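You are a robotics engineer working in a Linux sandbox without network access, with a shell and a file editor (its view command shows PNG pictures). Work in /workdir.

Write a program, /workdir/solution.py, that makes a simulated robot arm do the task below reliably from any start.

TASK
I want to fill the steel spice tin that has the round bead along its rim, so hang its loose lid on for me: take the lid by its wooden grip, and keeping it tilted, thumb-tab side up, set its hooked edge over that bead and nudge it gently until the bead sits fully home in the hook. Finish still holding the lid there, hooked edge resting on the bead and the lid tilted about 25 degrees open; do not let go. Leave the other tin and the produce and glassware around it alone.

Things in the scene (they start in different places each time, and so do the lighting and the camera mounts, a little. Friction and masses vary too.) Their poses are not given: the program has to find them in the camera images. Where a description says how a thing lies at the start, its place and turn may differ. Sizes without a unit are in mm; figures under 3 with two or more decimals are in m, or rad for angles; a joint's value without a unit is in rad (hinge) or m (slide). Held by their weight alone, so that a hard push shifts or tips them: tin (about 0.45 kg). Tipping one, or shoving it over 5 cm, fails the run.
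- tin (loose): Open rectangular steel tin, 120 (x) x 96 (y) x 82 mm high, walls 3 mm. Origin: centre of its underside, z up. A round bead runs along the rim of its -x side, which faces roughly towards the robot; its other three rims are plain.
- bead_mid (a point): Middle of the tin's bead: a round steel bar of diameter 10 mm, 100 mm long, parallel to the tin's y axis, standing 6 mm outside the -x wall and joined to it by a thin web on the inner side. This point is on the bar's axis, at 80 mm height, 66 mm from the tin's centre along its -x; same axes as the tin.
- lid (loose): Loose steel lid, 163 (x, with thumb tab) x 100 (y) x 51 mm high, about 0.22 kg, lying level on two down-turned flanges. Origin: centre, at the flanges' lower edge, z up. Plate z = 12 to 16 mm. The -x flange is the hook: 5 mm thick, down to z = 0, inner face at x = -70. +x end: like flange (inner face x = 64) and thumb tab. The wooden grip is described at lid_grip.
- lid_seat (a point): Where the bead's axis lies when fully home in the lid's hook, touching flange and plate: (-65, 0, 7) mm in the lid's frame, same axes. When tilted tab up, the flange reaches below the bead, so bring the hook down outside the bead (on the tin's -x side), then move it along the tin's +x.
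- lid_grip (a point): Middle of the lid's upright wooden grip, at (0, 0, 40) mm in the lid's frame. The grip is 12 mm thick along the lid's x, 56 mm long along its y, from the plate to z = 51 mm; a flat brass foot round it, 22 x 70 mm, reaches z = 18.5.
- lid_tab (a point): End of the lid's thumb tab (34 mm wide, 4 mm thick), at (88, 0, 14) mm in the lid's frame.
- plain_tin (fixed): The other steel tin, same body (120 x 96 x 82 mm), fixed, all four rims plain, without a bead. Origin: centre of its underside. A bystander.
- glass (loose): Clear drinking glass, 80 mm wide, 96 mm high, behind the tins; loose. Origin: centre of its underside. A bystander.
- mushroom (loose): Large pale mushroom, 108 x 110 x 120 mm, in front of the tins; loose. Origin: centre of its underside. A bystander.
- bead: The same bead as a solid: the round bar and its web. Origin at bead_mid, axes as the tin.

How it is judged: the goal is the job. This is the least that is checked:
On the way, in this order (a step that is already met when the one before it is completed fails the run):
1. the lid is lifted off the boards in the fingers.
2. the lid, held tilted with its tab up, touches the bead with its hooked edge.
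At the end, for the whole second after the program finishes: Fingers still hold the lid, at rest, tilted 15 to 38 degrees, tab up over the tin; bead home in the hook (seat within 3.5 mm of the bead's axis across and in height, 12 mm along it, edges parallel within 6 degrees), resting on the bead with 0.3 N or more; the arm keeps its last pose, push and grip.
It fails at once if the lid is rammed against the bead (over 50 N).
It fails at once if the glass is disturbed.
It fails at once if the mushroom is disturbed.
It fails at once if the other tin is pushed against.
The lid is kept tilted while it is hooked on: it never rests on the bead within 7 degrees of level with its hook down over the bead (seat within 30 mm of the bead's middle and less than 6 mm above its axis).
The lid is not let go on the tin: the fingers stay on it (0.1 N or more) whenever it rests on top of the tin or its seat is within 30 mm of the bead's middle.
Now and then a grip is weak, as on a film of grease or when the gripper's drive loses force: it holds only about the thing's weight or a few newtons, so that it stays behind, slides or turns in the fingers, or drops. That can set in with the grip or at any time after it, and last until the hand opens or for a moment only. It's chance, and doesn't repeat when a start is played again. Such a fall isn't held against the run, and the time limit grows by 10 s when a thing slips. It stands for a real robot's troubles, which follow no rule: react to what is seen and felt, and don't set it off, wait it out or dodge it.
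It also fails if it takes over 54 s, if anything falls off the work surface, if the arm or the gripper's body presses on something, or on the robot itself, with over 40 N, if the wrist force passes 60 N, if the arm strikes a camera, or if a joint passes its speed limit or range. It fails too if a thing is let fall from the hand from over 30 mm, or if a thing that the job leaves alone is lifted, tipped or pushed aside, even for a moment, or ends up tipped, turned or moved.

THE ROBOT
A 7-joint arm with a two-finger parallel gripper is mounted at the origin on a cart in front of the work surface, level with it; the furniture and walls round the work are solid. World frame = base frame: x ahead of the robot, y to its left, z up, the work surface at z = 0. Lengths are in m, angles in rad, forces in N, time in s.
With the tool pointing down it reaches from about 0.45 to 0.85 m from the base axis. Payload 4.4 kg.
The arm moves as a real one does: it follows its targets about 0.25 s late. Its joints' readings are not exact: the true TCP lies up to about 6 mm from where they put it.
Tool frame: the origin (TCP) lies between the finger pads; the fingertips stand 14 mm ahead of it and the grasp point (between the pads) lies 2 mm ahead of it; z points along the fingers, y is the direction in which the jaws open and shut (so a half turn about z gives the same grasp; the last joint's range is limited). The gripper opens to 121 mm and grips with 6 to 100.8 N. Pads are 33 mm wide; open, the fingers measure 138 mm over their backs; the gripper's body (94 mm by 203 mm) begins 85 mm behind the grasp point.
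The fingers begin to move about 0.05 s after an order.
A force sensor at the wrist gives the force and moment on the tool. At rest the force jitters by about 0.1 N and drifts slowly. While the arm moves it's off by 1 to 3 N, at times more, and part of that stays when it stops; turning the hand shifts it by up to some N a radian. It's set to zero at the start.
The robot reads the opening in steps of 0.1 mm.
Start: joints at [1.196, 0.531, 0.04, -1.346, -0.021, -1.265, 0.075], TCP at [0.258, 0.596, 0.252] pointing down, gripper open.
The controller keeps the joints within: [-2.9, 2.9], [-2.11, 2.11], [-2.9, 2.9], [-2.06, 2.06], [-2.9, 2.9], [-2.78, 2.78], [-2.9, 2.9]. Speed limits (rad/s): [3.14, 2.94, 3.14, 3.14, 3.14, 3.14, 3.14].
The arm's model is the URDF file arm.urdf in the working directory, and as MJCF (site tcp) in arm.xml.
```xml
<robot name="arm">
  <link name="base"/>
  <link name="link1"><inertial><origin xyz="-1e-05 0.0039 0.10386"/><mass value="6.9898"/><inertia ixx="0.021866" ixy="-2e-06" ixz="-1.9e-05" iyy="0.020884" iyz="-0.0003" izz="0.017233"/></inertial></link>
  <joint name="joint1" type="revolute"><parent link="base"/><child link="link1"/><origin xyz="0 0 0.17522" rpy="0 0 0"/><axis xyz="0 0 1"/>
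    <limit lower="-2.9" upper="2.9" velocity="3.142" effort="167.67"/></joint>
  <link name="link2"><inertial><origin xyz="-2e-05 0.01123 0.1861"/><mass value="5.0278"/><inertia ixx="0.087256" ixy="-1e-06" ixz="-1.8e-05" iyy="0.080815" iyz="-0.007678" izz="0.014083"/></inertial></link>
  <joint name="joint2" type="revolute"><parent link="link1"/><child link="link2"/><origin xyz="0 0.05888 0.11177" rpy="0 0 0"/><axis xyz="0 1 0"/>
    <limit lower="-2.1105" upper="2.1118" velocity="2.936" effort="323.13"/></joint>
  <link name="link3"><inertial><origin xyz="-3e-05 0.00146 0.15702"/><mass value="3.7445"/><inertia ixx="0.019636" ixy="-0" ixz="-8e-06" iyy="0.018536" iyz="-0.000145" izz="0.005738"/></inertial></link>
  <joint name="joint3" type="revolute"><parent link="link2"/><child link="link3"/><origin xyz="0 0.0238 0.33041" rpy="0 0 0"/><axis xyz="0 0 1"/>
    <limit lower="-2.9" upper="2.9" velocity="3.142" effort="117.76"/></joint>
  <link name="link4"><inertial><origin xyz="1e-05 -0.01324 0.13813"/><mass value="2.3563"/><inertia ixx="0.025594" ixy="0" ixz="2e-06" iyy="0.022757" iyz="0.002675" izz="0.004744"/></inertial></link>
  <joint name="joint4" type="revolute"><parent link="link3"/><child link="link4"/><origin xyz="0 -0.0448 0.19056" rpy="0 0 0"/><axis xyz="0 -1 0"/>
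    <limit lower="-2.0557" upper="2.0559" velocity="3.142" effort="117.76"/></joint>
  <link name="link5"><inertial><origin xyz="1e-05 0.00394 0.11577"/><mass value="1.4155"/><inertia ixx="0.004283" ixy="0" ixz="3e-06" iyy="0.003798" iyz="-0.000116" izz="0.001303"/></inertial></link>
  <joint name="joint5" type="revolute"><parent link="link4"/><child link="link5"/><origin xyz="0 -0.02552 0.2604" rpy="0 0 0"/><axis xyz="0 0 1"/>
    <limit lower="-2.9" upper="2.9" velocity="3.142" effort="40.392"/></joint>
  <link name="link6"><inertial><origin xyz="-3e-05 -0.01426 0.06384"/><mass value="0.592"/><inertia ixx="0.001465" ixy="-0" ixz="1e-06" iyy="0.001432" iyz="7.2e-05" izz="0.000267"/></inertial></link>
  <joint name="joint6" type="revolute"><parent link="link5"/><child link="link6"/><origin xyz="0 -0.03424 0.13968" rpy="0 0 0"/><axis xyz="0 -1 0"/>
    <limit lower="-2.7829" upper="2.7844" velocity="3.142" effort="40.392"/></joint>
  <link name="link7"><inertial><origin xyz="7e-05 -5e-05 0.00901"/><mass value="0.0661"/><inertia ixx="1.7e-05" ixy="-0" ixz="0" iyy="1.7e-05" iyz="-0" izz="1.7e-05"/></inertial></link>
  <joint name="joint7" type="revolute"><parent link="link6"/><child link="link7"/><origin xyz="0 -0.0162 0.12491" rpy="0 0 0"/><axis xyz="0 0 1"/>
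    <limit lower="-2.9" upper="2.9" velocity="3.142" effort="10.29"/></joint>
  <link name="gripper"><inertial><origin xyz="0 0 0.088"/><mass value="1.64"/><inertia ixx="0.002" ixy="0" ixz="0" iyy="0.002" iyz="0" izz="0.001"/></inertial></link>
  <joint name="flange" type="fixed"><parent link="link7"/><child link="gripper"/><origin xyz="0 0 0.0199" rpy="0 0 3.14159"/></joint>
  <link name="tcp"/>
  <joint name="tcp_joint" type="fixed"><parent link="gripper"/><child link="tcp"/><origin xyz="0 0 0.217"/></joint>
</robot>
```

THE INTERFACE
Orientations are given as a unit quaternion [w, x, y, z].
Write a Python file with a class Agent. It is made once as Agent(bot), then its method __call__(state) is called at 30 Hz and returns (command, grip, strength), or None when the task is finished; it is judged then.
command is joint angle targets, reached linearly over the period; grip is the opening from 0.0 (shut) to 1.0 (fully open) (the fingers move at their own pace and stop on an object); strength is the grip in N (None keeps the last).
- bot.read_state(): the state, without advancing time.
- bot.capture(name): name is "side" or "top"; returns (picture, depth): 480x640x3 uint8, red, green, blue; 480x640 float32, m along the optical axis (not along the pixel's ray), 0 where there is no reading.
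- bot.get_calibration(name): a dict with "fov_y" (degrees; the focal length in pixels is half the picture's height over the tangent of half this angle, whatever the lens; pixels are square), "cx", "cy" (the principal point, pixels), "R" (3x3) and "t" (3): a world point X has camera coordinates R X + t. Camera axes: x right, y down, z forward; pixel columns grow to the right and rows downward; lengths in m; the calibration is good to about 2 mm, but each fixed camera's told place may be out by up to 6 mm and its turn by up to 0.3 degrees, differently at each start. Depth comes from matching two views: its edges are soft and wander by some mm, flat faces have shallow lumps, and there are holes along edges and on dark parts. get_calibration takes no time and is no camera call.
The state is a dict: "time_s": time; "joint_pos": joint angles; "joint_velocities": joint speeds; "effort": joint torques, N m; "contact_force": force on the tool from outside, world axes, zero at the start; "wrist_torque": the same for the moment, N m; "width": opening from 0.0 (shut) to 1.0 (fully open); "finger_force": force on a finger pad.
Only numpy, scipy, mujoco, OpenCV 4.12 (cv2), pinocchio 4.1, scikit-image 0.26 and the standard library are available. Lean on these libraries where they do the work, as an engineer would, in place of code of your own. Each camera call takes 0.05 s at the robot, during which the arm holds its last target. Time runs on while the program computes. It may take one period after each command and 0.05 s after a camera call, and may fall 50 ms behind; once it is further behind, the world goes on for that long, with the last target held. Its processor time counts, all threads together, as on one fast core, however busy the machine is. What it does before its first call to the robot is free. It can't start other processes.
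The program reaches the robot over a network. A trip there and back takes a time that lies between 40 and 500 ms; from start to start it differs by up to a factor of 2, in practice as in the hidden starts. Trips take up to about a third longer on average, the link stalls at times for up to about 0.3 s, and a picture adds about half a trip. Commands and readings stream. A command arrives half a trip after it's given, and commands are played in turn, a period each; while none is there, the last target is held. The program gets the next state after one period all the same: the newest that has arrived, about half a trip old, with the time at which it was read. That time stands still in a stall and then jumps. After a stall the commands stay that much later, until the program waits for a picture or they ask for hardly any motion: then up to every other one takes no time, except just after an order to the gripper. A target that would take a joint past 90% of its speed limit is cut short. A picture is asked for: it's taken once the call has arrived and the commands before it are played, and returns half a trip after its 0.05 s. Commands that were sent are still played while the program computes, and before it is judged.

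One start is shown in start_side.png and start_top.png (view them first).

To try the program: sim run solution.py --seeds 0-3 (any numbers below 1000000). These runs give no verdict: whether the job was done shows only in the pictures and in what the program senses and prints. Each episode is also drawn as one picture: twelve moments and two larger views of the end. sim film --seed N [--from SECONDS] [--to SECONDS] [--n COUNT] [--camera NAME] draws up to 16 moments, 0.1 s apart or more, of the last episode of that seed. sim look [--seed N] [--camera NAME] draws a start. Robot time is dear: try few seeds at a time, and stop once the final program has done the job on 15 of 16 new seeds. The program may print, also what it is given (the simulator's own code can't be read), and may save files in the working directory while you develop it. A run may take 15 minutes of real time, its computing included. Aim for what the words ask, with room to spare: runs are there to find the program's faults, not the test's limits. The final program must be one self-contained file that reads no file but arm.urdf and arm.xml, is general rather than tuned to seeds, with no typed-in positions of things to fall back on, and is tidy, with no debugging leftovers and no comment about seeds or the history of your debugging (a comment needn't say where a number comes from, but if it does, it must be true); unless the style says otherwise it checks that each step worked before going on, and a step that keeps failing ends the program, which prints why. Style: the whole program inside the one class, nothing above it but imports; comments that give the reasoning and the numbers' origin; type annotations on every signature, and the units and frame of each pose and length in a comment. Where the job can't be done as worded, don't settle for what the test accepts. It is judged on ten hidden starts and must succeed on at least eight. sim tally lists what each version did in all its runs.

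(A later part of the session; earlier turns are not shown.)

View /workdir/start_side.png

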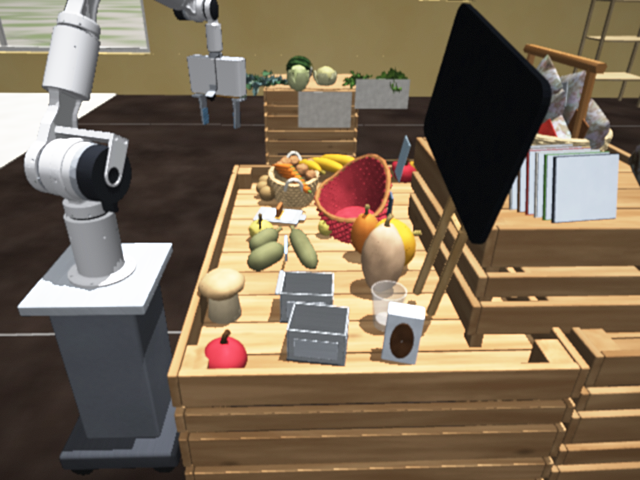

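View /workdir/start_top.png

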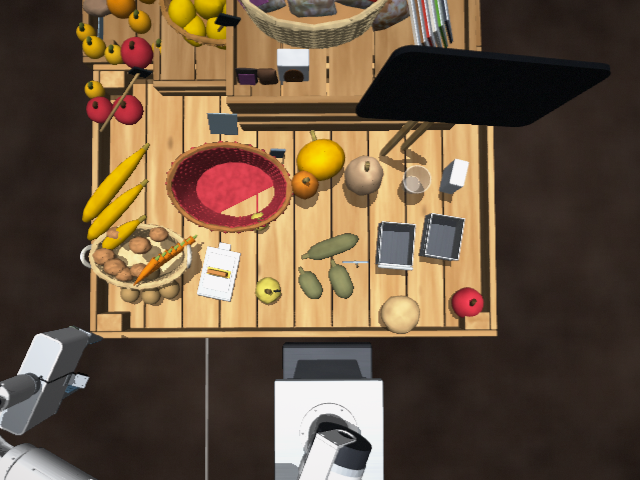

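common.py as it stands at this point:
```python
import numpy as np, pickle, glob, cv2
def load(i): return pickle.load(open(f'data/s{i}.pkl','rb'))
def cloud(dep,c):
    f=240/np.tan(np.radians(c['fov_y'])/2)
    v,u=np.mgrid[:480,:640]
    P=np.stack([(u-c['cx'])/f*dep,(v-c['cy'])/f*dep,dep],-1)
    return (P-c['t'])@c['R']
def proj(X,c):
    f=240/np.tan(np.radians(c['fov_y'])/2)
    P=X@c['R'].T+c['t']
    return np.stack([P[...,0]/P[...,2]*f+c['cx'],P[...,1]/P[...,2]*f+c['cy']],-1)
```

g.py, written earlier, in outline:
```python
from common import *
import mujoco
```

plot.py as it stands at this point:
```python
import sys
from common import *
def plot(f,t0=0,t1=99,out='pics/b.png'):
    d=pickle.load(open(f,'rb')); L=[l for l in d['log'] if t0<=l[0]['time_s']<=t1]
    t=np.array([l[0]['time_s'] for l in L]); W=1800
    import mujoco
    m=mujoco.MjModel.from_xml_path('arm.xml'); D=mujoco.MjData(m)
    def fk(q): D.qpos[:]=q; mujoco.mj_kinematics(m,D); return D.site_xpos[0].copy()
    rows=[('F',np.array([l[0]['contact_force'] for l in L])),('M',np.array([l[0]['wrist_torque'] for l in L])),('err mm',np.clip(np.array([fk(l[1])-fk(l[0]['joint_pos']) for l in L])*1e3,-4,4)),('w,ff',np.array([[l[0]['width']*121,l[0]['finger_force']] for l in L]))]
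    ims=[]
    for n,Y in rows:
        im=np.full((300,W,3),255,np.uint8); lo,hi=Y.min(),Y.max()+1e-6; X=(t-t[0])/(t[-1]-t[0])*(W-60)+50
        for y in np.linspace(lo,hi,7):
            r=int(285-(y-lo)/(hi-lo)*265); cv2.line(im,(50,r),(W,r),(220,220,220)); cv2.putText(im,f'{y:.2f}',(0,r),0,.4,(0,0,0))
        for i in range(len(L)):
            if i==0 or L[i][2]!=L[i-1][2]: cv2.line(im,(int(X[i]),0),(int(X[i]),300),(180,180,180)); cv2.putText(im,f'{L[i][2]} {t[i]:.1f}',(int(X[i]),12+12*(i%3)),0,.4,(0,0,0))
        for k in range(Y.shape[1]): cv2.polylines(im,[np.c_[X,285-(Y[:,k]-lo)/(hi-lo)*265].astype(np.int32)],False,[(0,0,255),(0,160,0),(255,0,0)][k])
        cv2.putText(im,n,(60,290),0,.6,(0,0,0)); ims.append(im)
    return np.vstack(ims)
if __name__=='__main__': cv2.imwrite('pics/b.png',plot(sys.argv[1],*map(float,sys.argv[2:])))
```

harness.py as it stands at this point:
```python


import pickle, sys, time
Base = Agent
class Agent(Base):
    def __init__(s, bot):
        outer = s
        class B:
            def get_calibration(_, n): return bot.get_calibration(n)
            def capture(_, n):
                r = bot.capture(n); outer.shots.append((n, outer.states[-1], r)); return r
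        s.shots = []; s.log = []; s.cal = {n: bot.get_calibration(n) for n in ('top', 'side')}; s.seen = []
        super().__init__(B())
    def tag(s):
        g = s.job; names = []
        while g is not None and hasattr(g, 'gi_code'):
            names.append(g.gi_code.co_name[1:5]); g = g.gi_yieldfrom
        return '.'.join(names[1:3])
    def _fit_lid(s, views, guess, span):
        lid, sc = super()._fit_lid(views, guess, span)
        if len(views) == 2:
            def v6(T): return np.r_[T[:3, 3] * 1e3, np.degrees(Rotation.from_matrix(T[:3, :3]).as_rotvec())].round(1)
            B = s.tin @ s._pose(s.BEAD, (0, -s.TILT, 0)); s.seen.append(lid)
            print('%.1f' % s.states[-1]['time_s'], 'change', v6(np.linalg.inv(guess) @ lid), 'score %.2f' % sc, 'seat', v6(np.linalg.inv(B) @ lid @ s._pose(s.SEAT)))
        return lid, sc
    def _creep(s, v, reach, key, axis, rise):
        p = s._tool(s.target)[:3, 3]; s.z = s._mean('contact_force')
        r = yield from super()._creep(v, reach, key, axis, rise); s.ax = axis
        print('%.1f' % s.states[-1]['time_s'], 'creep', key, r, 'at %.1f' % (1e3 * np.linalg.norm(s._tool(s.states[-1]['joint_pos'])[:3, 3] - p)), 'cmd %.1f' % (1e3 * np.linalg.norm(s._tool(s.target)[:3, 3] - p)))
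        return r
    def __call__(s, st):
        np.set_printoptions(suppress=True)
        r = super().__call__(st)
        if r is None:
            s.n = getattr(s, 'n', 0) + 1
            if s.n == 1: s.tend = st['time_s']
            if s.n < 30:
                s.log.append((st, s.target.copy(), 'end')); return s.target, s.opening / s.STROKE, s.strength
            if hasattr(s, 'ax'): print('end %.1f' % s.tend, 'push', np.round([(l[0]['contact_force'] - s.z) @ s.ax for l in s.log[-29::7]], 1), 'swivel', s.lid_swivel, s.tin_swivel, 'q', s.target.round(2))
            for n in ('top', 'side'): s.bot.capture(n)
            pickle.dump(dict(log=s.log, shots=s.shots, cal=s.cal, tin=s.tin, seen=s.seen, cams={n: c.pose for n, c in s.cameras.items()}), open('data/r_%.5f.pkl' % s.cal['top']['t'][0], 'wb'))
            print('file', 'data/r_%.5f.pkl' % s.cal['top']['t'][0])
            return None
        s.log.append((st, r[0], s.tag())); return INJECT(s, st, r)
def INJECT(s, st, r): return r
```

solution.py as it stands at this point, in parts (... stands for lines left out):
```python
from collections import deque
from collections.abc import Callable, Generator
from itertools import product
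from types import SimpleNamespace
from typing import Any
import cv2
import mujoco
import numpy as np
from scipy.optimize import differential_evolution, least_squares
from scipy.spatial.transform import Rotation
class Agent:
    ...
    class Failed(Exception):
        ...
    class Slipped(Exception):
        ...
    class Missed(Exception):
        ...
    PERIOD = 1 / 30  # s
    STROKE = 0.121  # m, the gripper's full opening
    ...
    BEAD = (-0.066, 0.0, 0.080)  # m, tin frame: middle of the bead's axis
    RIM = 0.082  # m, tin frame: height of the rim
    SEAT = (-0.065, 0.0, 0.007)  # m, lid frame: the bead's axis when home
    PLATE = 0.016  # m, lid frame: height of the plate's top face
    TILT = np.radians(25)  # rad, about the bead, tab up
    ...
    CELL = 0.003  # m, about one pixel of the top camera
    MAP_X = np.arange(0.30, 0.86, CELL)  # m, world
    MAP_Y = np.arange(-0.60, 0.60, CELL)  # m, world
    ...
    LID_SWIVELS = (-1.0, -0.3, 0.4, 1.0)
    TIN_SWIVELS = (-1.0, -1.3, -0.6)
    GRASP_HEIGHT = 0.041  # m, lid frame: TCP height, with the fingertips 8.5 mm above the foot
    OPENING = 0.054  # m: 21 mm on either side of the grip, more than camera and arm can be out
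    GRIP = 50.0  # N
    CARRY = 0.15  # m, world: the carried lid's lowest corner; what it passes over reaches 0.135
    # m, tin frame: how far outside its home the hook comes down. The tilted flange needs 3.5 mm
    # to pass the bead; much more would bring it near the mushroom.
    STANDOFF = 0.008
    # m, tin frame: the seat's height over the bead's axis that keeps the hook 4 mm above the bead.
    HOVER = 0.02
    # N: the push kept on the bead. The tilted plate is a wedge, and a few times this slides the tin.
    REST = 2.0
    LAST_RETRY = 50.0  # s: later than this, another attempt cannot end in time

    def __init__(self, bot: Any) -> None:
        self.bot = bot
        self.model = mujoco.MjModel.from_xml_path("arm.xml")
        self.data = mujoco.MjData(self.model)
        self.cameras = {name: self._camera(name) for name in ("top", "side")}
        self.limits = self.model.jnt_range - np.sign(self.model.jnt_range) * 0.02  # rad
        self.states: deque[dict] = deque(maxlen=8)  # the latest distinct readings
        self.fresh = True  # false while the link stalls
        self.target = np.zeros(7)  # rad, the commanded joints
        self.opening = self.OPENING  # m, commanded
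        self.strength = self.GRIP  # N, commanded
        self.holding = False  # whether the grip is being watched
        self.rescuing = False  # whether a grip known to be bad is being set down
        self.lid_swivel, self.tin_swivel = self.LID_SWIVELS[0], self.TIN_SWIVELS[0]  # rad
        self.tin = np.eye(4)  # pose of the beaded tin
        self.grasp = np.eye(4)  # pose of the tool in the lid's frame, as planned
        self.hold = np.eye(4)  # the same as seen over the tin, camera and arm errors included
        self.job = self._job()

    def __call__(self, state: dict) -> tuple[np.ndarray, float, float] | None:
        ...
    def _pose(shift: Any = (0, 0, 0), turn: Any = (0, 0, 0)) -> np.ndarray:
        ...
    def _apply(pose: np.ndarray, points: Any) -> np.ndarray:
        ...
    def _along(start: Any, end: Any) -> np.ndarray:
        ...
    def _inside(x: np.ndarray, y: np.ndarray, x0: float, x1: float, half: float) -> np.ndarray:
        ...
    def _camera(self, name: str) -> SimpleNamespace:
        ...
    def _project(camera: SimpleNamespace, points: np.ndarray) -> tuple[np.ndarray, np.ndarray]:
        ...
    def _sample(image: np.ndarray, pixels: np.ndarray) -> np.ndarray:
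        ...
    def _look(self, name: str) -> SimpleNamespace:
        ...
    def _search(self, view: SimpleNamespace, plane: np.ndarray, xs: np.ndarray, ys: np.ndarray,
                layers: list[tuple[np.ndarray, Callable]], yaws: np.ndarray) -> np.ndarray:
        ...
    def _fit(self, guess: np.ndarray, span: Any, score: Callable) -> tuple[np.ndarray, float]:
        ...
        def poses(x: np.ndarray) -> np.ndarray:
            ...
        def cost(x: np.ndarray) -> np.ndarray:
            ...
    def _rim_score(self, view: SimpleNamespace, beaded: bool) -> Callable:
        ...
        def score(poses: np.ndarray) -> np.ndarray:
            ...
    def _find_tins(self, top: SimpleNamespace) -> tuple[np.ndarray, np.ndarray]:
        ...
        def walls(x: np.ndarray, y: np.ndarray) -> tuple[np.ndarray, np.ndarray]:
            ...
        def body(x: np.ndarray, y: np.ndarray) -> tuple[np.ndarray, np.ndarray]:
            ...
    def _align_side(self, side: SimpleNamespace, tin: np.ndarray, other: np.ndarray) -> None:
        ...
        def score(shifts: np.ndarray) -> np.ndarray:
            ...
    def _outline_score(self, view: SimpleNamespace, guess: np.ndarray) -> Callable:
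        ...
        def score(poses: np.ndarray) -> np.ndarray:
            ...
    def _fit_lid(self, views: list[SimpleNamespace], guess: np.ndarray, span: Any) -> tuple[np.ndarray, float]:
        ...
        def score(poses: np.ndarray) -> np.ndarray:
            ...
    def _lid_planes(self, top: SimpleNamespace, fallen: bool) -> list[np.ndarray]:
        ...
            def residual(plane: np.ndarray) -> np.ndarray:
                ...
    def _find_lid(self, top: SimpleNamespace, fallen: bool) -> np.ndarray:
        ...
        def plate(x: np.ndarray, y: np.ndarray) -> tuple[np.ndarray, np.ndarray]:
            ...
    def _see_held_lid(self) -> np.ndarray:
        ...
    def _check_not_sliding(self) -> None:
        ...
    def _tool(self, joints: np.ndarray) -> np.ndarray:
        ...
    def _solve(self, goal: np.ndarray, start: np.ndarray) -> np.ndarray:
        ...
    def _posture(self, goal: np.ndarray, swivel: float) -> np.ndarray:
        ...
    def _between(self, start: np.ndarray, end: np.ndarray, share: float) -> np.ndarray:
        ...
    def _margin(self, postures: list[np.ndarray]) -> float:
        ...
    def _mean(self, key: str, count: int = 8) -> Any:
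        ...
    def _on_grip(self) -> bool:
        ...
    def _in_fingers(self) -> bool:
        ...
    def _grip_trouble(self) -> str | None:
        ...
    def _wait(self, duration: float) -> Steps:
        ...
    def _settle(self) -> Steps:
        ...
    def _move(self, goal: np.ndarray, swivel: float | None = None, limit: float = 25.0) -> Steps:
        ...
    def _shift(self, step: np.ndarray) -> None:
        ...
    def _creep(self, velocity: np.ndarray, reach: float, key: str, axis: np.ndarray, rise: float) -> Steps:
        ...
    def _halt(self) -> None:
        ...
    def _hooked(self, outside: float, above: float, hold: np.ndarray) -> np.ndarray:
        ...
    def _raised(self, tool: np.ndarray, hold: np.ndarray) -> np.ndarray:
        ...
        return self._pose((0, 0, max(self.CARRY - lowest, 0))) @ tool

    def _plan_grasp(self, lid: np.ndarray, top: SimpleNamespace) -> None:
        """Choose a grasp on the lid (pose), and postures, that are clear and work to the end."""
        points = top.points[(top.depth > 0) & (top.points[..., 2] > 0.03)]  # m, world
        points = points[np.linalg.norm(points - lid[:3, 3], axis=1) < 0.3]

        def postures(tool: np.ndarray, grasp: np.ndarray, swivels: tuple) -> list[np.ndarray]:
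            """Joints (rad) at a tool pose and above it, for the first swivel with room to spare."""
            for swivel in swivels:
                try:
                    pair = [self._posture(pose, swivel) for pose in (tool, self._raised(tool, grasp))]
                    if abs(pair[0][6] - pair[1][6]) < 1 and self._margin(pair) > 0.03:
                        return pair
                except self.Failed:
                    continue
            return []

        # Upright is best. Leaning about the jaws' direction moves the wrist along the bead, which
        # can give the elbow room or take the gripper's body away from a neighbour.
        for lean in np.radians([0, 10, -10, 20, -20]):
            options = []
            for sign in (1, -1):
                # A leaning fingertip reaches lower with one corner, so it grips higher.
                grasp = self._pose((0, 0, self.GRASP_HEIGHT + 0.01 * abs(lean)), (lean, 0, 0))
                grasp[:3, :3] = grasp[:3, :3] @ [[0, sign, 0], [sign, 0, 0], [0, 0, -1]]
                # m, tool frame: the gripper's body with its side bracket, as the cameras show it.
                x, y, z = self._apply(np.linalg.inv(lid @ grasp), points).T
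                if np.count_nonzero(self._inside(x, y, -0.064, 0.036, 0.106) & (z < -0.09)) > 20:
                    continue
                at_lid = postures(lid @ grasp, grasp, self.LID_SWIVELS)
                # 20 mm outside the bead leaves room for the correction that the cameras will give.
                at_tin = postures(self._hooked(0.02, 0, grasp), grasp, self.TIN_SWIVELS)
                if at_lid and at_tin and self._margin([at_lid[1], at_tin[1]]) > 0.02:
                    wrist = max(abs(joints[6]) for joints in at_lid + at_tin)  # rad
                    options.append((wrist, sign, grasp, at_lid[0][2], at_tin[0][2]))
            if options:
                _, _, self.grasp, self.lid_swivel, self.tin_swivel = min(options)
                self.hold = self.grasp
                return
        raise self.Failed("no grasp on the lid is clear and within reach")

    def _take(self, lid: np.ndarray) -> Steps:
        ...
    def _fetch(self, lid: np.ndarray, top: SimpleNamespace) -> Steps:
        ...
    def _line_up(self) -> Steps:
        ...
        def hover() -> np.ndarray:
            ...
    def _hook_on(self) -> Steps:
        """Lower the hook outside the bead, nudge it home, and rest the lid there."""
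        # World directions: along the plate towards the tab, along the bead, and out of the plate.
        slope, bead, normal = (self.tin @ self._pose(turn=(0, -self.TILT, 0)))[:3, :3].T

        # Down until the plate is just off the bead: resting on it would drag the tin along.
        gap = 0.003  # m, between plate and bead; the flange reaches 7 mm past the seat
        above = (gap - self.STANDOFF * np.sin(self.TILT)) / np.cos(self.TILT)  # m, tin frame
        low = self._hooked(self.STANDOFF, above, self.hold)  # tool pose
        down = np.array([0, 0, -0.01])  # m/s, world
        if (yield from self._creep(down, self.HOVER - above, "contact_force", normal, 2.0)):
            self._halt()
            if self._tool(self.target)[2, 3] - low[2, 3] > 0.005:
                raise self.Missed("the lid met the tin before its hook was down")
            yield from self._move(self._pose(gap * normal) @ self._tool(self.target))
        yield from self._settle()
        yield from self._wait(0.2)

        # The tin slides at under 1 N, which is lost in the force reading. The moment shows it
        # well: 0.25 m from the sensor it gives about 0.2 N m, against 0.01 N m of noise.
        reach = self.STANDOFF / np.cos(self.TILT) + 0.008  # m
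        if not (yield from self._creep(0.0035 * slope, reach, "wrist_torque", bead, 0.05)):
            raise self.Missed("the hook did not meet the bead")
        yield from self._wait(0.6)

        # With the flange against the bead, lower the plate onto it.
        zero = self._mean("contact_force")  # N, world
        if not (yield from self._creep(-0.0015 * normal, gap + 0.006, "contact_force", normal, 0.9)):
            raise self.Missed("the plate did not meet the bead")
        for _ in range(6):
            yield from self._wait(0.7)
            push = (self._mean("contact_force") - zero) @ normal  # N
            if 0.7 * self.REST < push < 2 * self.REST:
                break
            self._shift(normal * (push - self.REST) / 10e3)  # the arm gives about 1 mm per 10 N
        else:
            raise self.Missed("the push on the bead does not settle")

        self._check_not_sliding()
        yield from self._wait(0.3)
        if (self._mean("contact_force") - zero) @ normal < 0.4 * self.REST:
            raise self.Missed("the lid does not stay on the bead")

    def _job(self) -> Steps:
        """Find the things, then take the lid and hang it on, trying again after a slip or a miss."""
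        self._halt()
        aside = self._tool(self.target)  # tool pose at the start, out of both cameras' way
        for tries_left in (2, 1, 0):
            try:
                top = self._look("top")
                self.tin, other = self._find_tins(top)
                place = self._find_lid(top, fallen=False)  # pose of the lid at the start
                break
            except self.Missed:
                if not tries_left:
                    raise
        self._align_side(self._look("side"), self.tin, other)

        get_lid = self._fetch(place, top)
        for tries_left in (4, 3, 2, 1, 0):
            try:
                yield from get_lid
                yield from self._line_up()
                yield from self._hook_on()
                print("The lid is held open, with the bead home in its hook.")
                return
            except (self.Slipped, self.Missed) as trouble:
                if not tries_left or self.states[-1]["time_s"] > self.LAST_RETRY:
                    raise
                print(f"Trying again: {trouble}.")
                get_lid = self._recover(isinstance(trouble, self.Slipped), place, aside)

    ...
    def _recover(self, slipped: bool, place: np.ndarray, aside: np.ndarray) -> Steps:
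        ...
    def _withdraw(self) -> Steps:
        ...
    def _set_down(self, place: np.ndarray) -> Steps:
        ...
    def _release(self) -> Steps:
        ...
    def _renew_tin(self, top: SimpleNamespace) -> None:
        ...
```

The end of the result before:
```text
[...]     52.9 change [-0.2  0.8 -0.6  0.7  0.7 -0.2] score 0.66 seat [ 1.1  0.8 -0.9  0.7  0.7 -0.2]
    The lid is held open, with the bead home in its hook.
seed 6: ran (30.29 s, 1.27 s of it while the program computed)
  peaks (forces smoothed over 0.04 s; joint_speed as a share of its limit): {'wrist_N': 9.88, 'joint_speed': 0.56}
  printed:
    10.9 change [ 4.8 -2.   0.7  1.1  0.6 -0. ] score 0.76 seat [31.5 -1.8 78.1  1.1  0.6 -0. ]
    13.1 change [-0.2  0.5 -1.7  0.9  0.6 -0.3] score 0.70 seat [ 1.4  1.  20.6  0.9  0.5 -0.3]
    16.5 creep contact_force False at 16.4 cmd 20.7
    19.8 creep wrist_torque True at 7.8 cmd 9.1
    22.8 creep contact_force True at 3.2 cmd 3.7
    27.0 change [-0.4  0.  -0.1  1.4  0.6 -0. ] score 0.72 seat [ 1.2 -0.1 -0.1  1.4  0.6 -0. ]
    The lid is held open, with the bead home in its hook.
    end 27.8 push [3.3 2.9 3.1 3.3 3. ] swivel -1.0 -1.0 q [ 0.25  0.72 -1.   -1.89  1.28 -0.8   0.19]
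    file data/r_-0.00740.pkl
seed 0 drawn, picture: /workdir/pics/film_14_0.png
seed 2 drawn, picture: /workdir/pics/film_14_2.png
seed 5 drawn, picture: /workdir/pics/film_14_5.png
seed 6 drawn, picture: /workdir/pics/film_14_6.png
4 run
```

```bash
cd /workdir; cat > pz.py <<'E'
import sys
from common import *
from g import fk
from scipy.spatial.transform import Rotation as Ro
def pz(f,t0,t1=99):
    d=pickle.load(open(f,'rb')); L=[l for l in d['log'] if t0<=l[0]['time_s']<=t1]
    R=d['tin'][:3,:3]@Ro.from_euler('y',-25,degrees=True).as_matrix()
    t=np.array([l[0]['time_s'] for l in L]); W=1800; p0=fk(L[-1][1])[:3,3]
    F=np.array([l[0]['contact_force'] for l in L])@R; M=np.array([l[0]['wrist_torque'] for l in L])@R
    C=np.array([fk(l[1])[:3,3]-p0 for l in L])@R*1e3; A=np.array([fk(l[0]['joint_pos'])[:3,3]-p0 for l in L])@R*1e3
    rows=[('F u y n',F-F[:8].mean(0)),('M',M-M[:8].mean(0)),('cmd n, act n, act u, cmd u',np.clip(np.c_[C[:,2],A[:,2],A[:,0],C[:,0]],-1.5,2))]
    ims=[]
    for n,Y in rows:
        im=np.full((260,W,3),255,np.uint8); lo,hi=Y.min(),Y.max()+1e-6; X=(t-t[0])/(t[-1]-t[0])*(W-60)+50
        for y in np.linspace(lo,hi,7):
            r=int(245-(y-lo)/(hi-lo)*225); cv2.line(im,(50,r),(W,r),(220,220,220)); cv2.putText(im,f'{y:.2f}',(0,r),0,.4,(0,0,0))
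        for x in range(int(t[0])+1,int(t[-1])+1):
            c=int(np.interp(x,t,X)); cv2.line(im,(c,0),(c,260),(200,200,200)); cv2.putText(im,str(x),(c,12),0,.4,(0,0,0))
        for k in range(Y.shape[1]): cv2.polylines(im,[np.c_[X,245-(Y[:,k]-lo)/(hi-lo)*225].astype(np.int32)],False,[(0,0,255),(0,160,0),(255,0,0),(0,0,0)][k])
        cv2.putText(im,n,(60,255),0,.6,(0,0,0)); ims.append(im)
    return np.vstack(ims)
if __name__=='__main__':
    a=sys.argv[1:]; cv2.imwrite('pics/b.png',np.vstack([pz(a[i],float(a[i+1])) for i in range(0,len(a),2)]))
E
python pz.py data/r_-0.00740.pkl 17 data/t_0.0221.pkl 27
```

View /workdir/pics/b.png

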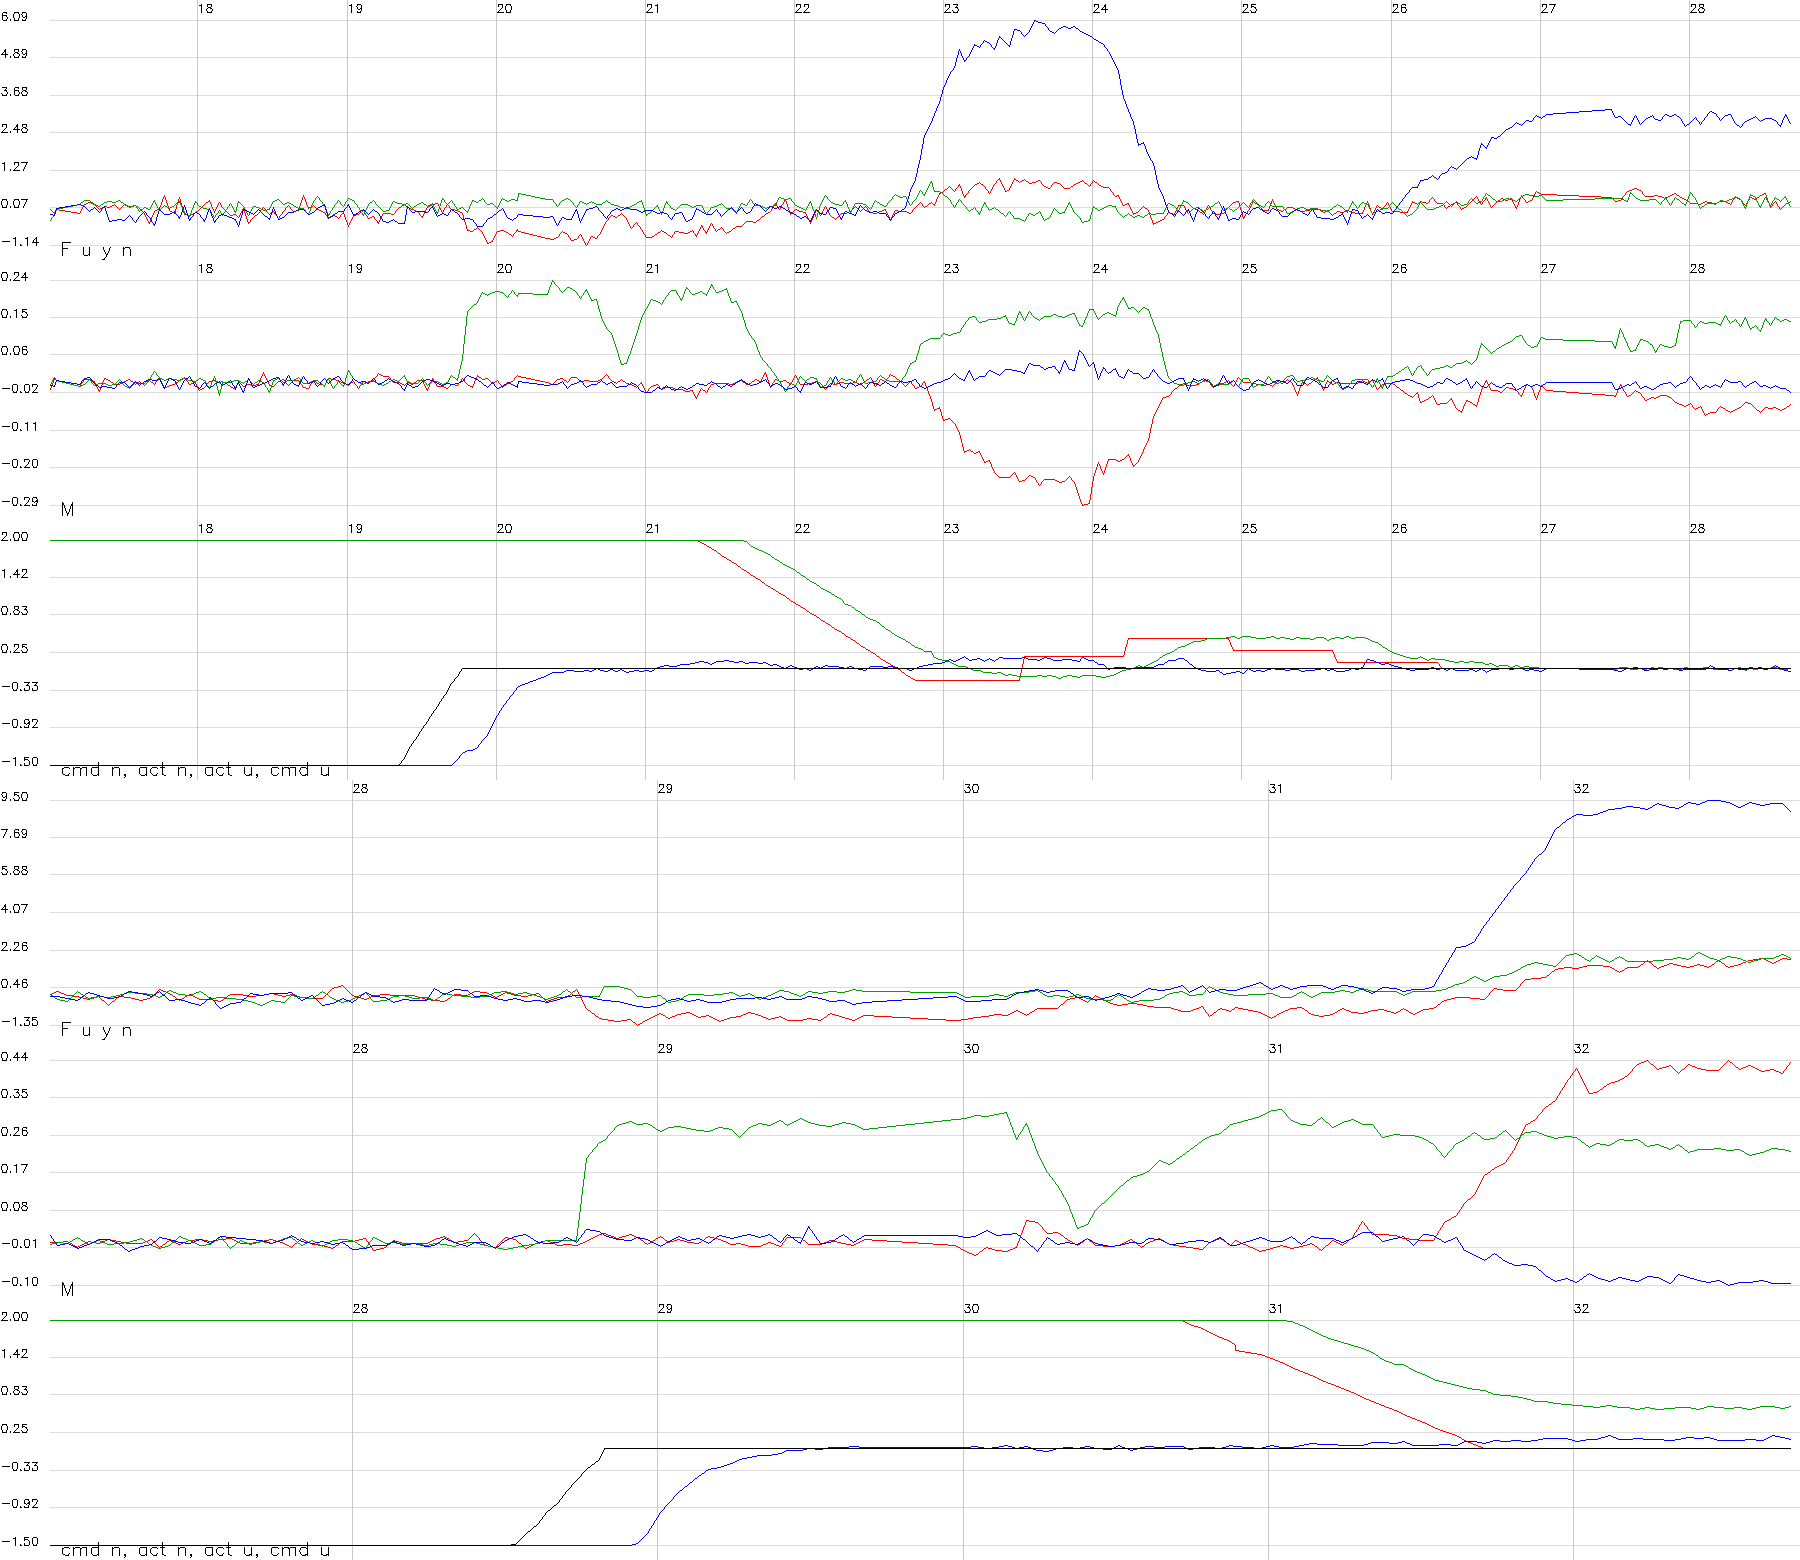

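```bash
cd /workdir; python - <<'E'
s=open('solution.py').read()
def rep(a,b):
    global s
    assert s.count(a)==1,a
    s=s.replace(a,b)
def between(a,b,new):
    global s
    i=s.index(a); j=s.index(b,i) if b else len(s)
    s=s[:i]+new+s[j:]
between("    # N: the push kept","    def __init__",'''    REST = 1.5  # N: the least push kept on the bead, well clear of the sensor's drift
    TIME_LIMIT = 54.0  # s, and 10 s more after a slip
    RETRY_TIME = 19.0  # s, the least that another attempt takes

''')
between("        # With the flange against the bead, lower","    def _job",'''        # With the flange against the bead, lower the plate onto it. The arm's lag turns the first
        # touch into a push of a few N. It is only ever added to: on turning back, the joints
        # stick for a moment and then lose the contact altogether.
        zero = self._mean("contact_force")  # N, world

        def push() -> float:
            """The bead's force on the plate (N)."""
            return (self._mean("contact_force") - zero) @ normal

        if not (yield from self._creep(-0.0012 * normal, gap + 0.006, "contact_force", normal, 1.0)):
            raise self.Missed("the plate did not meet the bead")
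        for _ in range(4):
            yield from self._wait(0.8)
            if push() > self.REST:
                self._check_not_sliding()
                yield from self._wait(0.3)
                if push() > self.REST:
                    return
            self._shift(-0.00015 * normal)  # about 2 N more
        raise self.Missed("the lid does not stay on the bead")

''')
rep('''        for tries_left in (4, 3, 2, 1, 0):''','''        deadline = self.TIME_LIMIT  # s
        for tries_left in (3, 2, 1, 0):''')
rep('''                if not tries_left or self.states[-1]["time_s"] > self.LAST_RETRY:
''','''                slipped = isinstance(trouble, self.Slipped)
                if slipped:
                    deadline = self.TIME_LIMIT + 10
                if not tries_left or self.states[-1]["time_s"] + self.RETRY_TIME > deadline:
''')
rep("self._recover(isinstance(trouble, self.Slipped), place","self._recover(slipped, place")
between("        def postures(","        # Upright is best",'''        def postures(tool: np.ndarray, grasp: np.ndarray, swivels: tuple) -> list[list[np.ndarray]]:
            """Pairs of joint angles (rad) at a tool pose and above it, with room to spare."""
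            pairs = []
            for swivel in swivels:
                try:
                    pair = [self._posture(pose, swivel) for pose in (tool, self._raised(tool, grasp))]
                    if abs(pair[0][6] - pair[1][6]) < 1 and self._margin(pair) > 0.03:
                        pairs.append(pair)
                except self.Failed:
                    continue
            return pairs

''')
between("                at_lid = postures(","            if options:",'''                # 20 mm outside the bead leaves room for the correction that the cameras will give.
                for at_lid, at_tin in product(
                        postures(lid @ grasp, grasp, self.LID_SWIVELS),
                        postures(self._hooked(0.02, 0, grasp), grasp, self.TIN_SWIVELS)):
                    if self._margin([at_lid[1], at_tin[1]]) > 0.02:
                        wrist = max(abs(joints[6]) for joints in at_lid + at_tin)  # rad
                        options.append((wrist, sign, grasp, at_lid[0][2], at_tin[0][2]))
                        break
''')
open('solution.py','w').write(s)
h=open('harness.py').read()
h=h.replace("        r = super().__call__(st)\n","        r = super().__call__(st) if st['time_s'] < getattr(s,'tmax',51.5) else None\n")
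open('harness.py','w').write(h)
E
python plan.py
cat solution.py harness.py > dbg.py; sim run dbg.py --seeds 0,5,8,9
```

```text
FAIL [ 527.8 -192.3    0.     0.     0.    -7.9] [418.1 302.7   0.    0.    0.  -79.1] no grasp on the lid is clear and within reach
[[ 0.     0.033  0.931  1.956  0.137  0.583  0.019  0.483 -1.    -1.3  ]
 [ 0.     0.071  0.983  2.067  0.143  0.594  0.021  0.645 -1.    -1.   ]
 [ 0.     0.197  1.517  2.421  0.144  0.626  0.024  0.914 -1.    -1.   ]
 [ 0.     0.364  1.879  2.996  0.148  0.661  0.028  1.088 -0.3   -1.   ]
 [20.     0.442  2.045  3.454  0.15   0.669  0.119  1.139  0.4   -0.6  ]]
0.01801200800533689
(array([[-1. , -1.3],
       [-1. , -1. ],
       [-1. , -0.6],
       [-0.3, -1.3],
       [-0.3, -1. ],
       [ 0.4, -1.3],
       [ 0.4, -1. ]]), array([  26, 1306,   18,    1,  111,    1,   36])) (array([ 0., 10., 20.]), array([1472,   25,    2]))
seed 0: ran (26.24 s, 1.16 s of it while the program computed)
  peaks (forces smoothed over 0.04 s; joint_speed as a share of its limit): {'wrist_N': 5.35, 'joint_speed': 0.5}
  printed:
    10.6 change [7.5 6.9 0.6 0.  0.8 0.5] score 0.59 seat [34.2  6.7 78.   0.1  0.8  0.6]
    12.8 change [-1.2  2.5 -1.2  0.6  0.7 -0.4] score 0.63 seat [ 0.4  3.2 21.4  0.6  0.7 -0.4]
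    15.9 creep contact_force False at 17.7 cmd 20.7
    19.2 creep wrist_torque True at 8.2 cmd 9.3
    22.1 creep contact_force True at 2.5 cmd 2.9
    23.0 change [-0.7 -0.1 -0.4  1.8  0.6 -0.3] score 0.63 seat [ 1.4 -0.   0.2  1.8  0.5 -0.3]
    The lid is held open, with the bead home in its hook.
    end 23.7 push [7.  7.3 7.1 6.  5.7] swivel -1.0 -1.0 q [ 0.32  0.68 -1.   -1.96  1.24 -0.66  0.42]
    file data/r_0.02718.pkl
seed 5: ran (30.3 s, 1.65 s of it while the program computed)
  peaks (forces smoothed over 0.04 s; joint_speed as a share of its limit): {'wrist_N': 3.53, 'joint_speed': 0.55}
  printed:
    Trying again: the grip has gone weak.
    7.3 creep contact_force False at 0.2 cmd 0.0
    14.3 change [ 0.1 -2.7 -0.7 -1.   0.3 -0.2] score 0.72 seat [27.  -2.  76.1 -1.   0.3 -0.1]
    16.6 change [ 0.5  0.5 -0.2  0.5  0.5 -0.1] score 0.65 seat [ 2.1  0.5 22.3  0.4  0.5 -0.1]
    19.5 creep contact_force False at 17.8 cmd 20.7
    22.4 creep wrist_torque True at 7.6 cmd 8.6
    26.3 creep contact_force True at 3.5 cmd 3.9
    27.1 change [-1.   0.  -0.5  0.3  0.7 -0.3] score 0.65 seat [ 0.3  0.2 -0.6  0.2  0.7 -0.3]
    The lid is held open, with the bead home in its hook.
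    end 27.8 push [5.7 5.7 6.1 5.7 5.9] swivel -0.3 -1.0 q [-0.09  0.82 -1.   -1.72  1.29 -0.97  0.05]
    file data/r_0.02398.pkl
seed 8: ran (27.8 s, 1.22 s of it while the program computed)
  peaks (forces smoothed over 0.04 s; joint_speed as a share of its limit): {'wrist_N': 3.75, 'joint_speed': 0.57}
  printed:
    11.4 change [ 2.1 -2.9  1.4 -0.4  0.1 -0.5] score 0.78 seat [29.  -1.8 77.8 -0.3  0.1 -0.5]
    13.7 change [-1.1  1.1 -0.6  1.   0.4 -0.4] score 0.71 seat [ 0.5  1.5 21.6  1.   0.4 -0.4]
    16.8 creep contact_force False at 17.4 cmd 20.7
    20.0 creep wrist_torque True at 7.5 cmd 8.9
    23.6 creep contact_force True at 3.2 cmd 3.6
    24.4 change [-0.4 -0.3  0.  -0.   0.4 -0.3] score 0.73 seat [ 1.  -0.2 -0.3 -0.   0.4 -0.3]
    The lid is held open, with the bead home in its hook.
    end 25.1 push [5.9 6.  5.7 5.9 6. ] swivel -1.0 -1.0 q [ 0.13  0.7  -1.   -1.93  1.28 -0.93 -0.16]
    file data/r_0.02083.pkl
seed 9: ran (28.17 s, 1.31 s of it while the program computed)
  peaks (forces smoothed over 0.04 s; joint_speed as a share of its limit): {'wrist_N': 3.38, 'joint_speed': 0.47}
  printed:
    11.2 change [ 7.9 -2.8 -3.   0.3  0.6  0.1] score 0.85 seat [35.  -2.6 74.   0.3  0.6  0.1]
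    13.5 change [-0.1  0.4 -1.1  0.8  0.3 -0.7] score 0.73 seat [ 1.4  1.1 21.1  0.8  0.3 -0.7]
    16.9 creep contact_force False at 17.7 cmd 20.7
    19.8 creep wrist_torque True at 7.4 cmd 8.5
    24.1 creep contact_force True at 3.8 cmd 4.2
    24.8 change [-0.3  0.8  0.6  1.5 -0.1 -0.7] score 0.76 seat [ 0.7  1.3 -0.9  1.5 -0.1 -0.7]
    The lid is held open, with the bead home in its hook.
    end 25.6 push [5.6 5.6 5.7 5.5 5.7] swivel -1.0 -1.0 q [-0.11  0.85 -1.   -1.67  1.29 -1.11 -0.16]
    file data/r_0.02684.pkl
seed 0 drawn, picture: /workdir/pics/film_18_0.png
seed 5 drawn, picture: /workdir/pics/film_18_5.png
seed 8 drawn, picture: /workdir/pics/film_18_8.png
seed 9 drawn, picture: /workdir/pics/film_18_9.png
4 run
```

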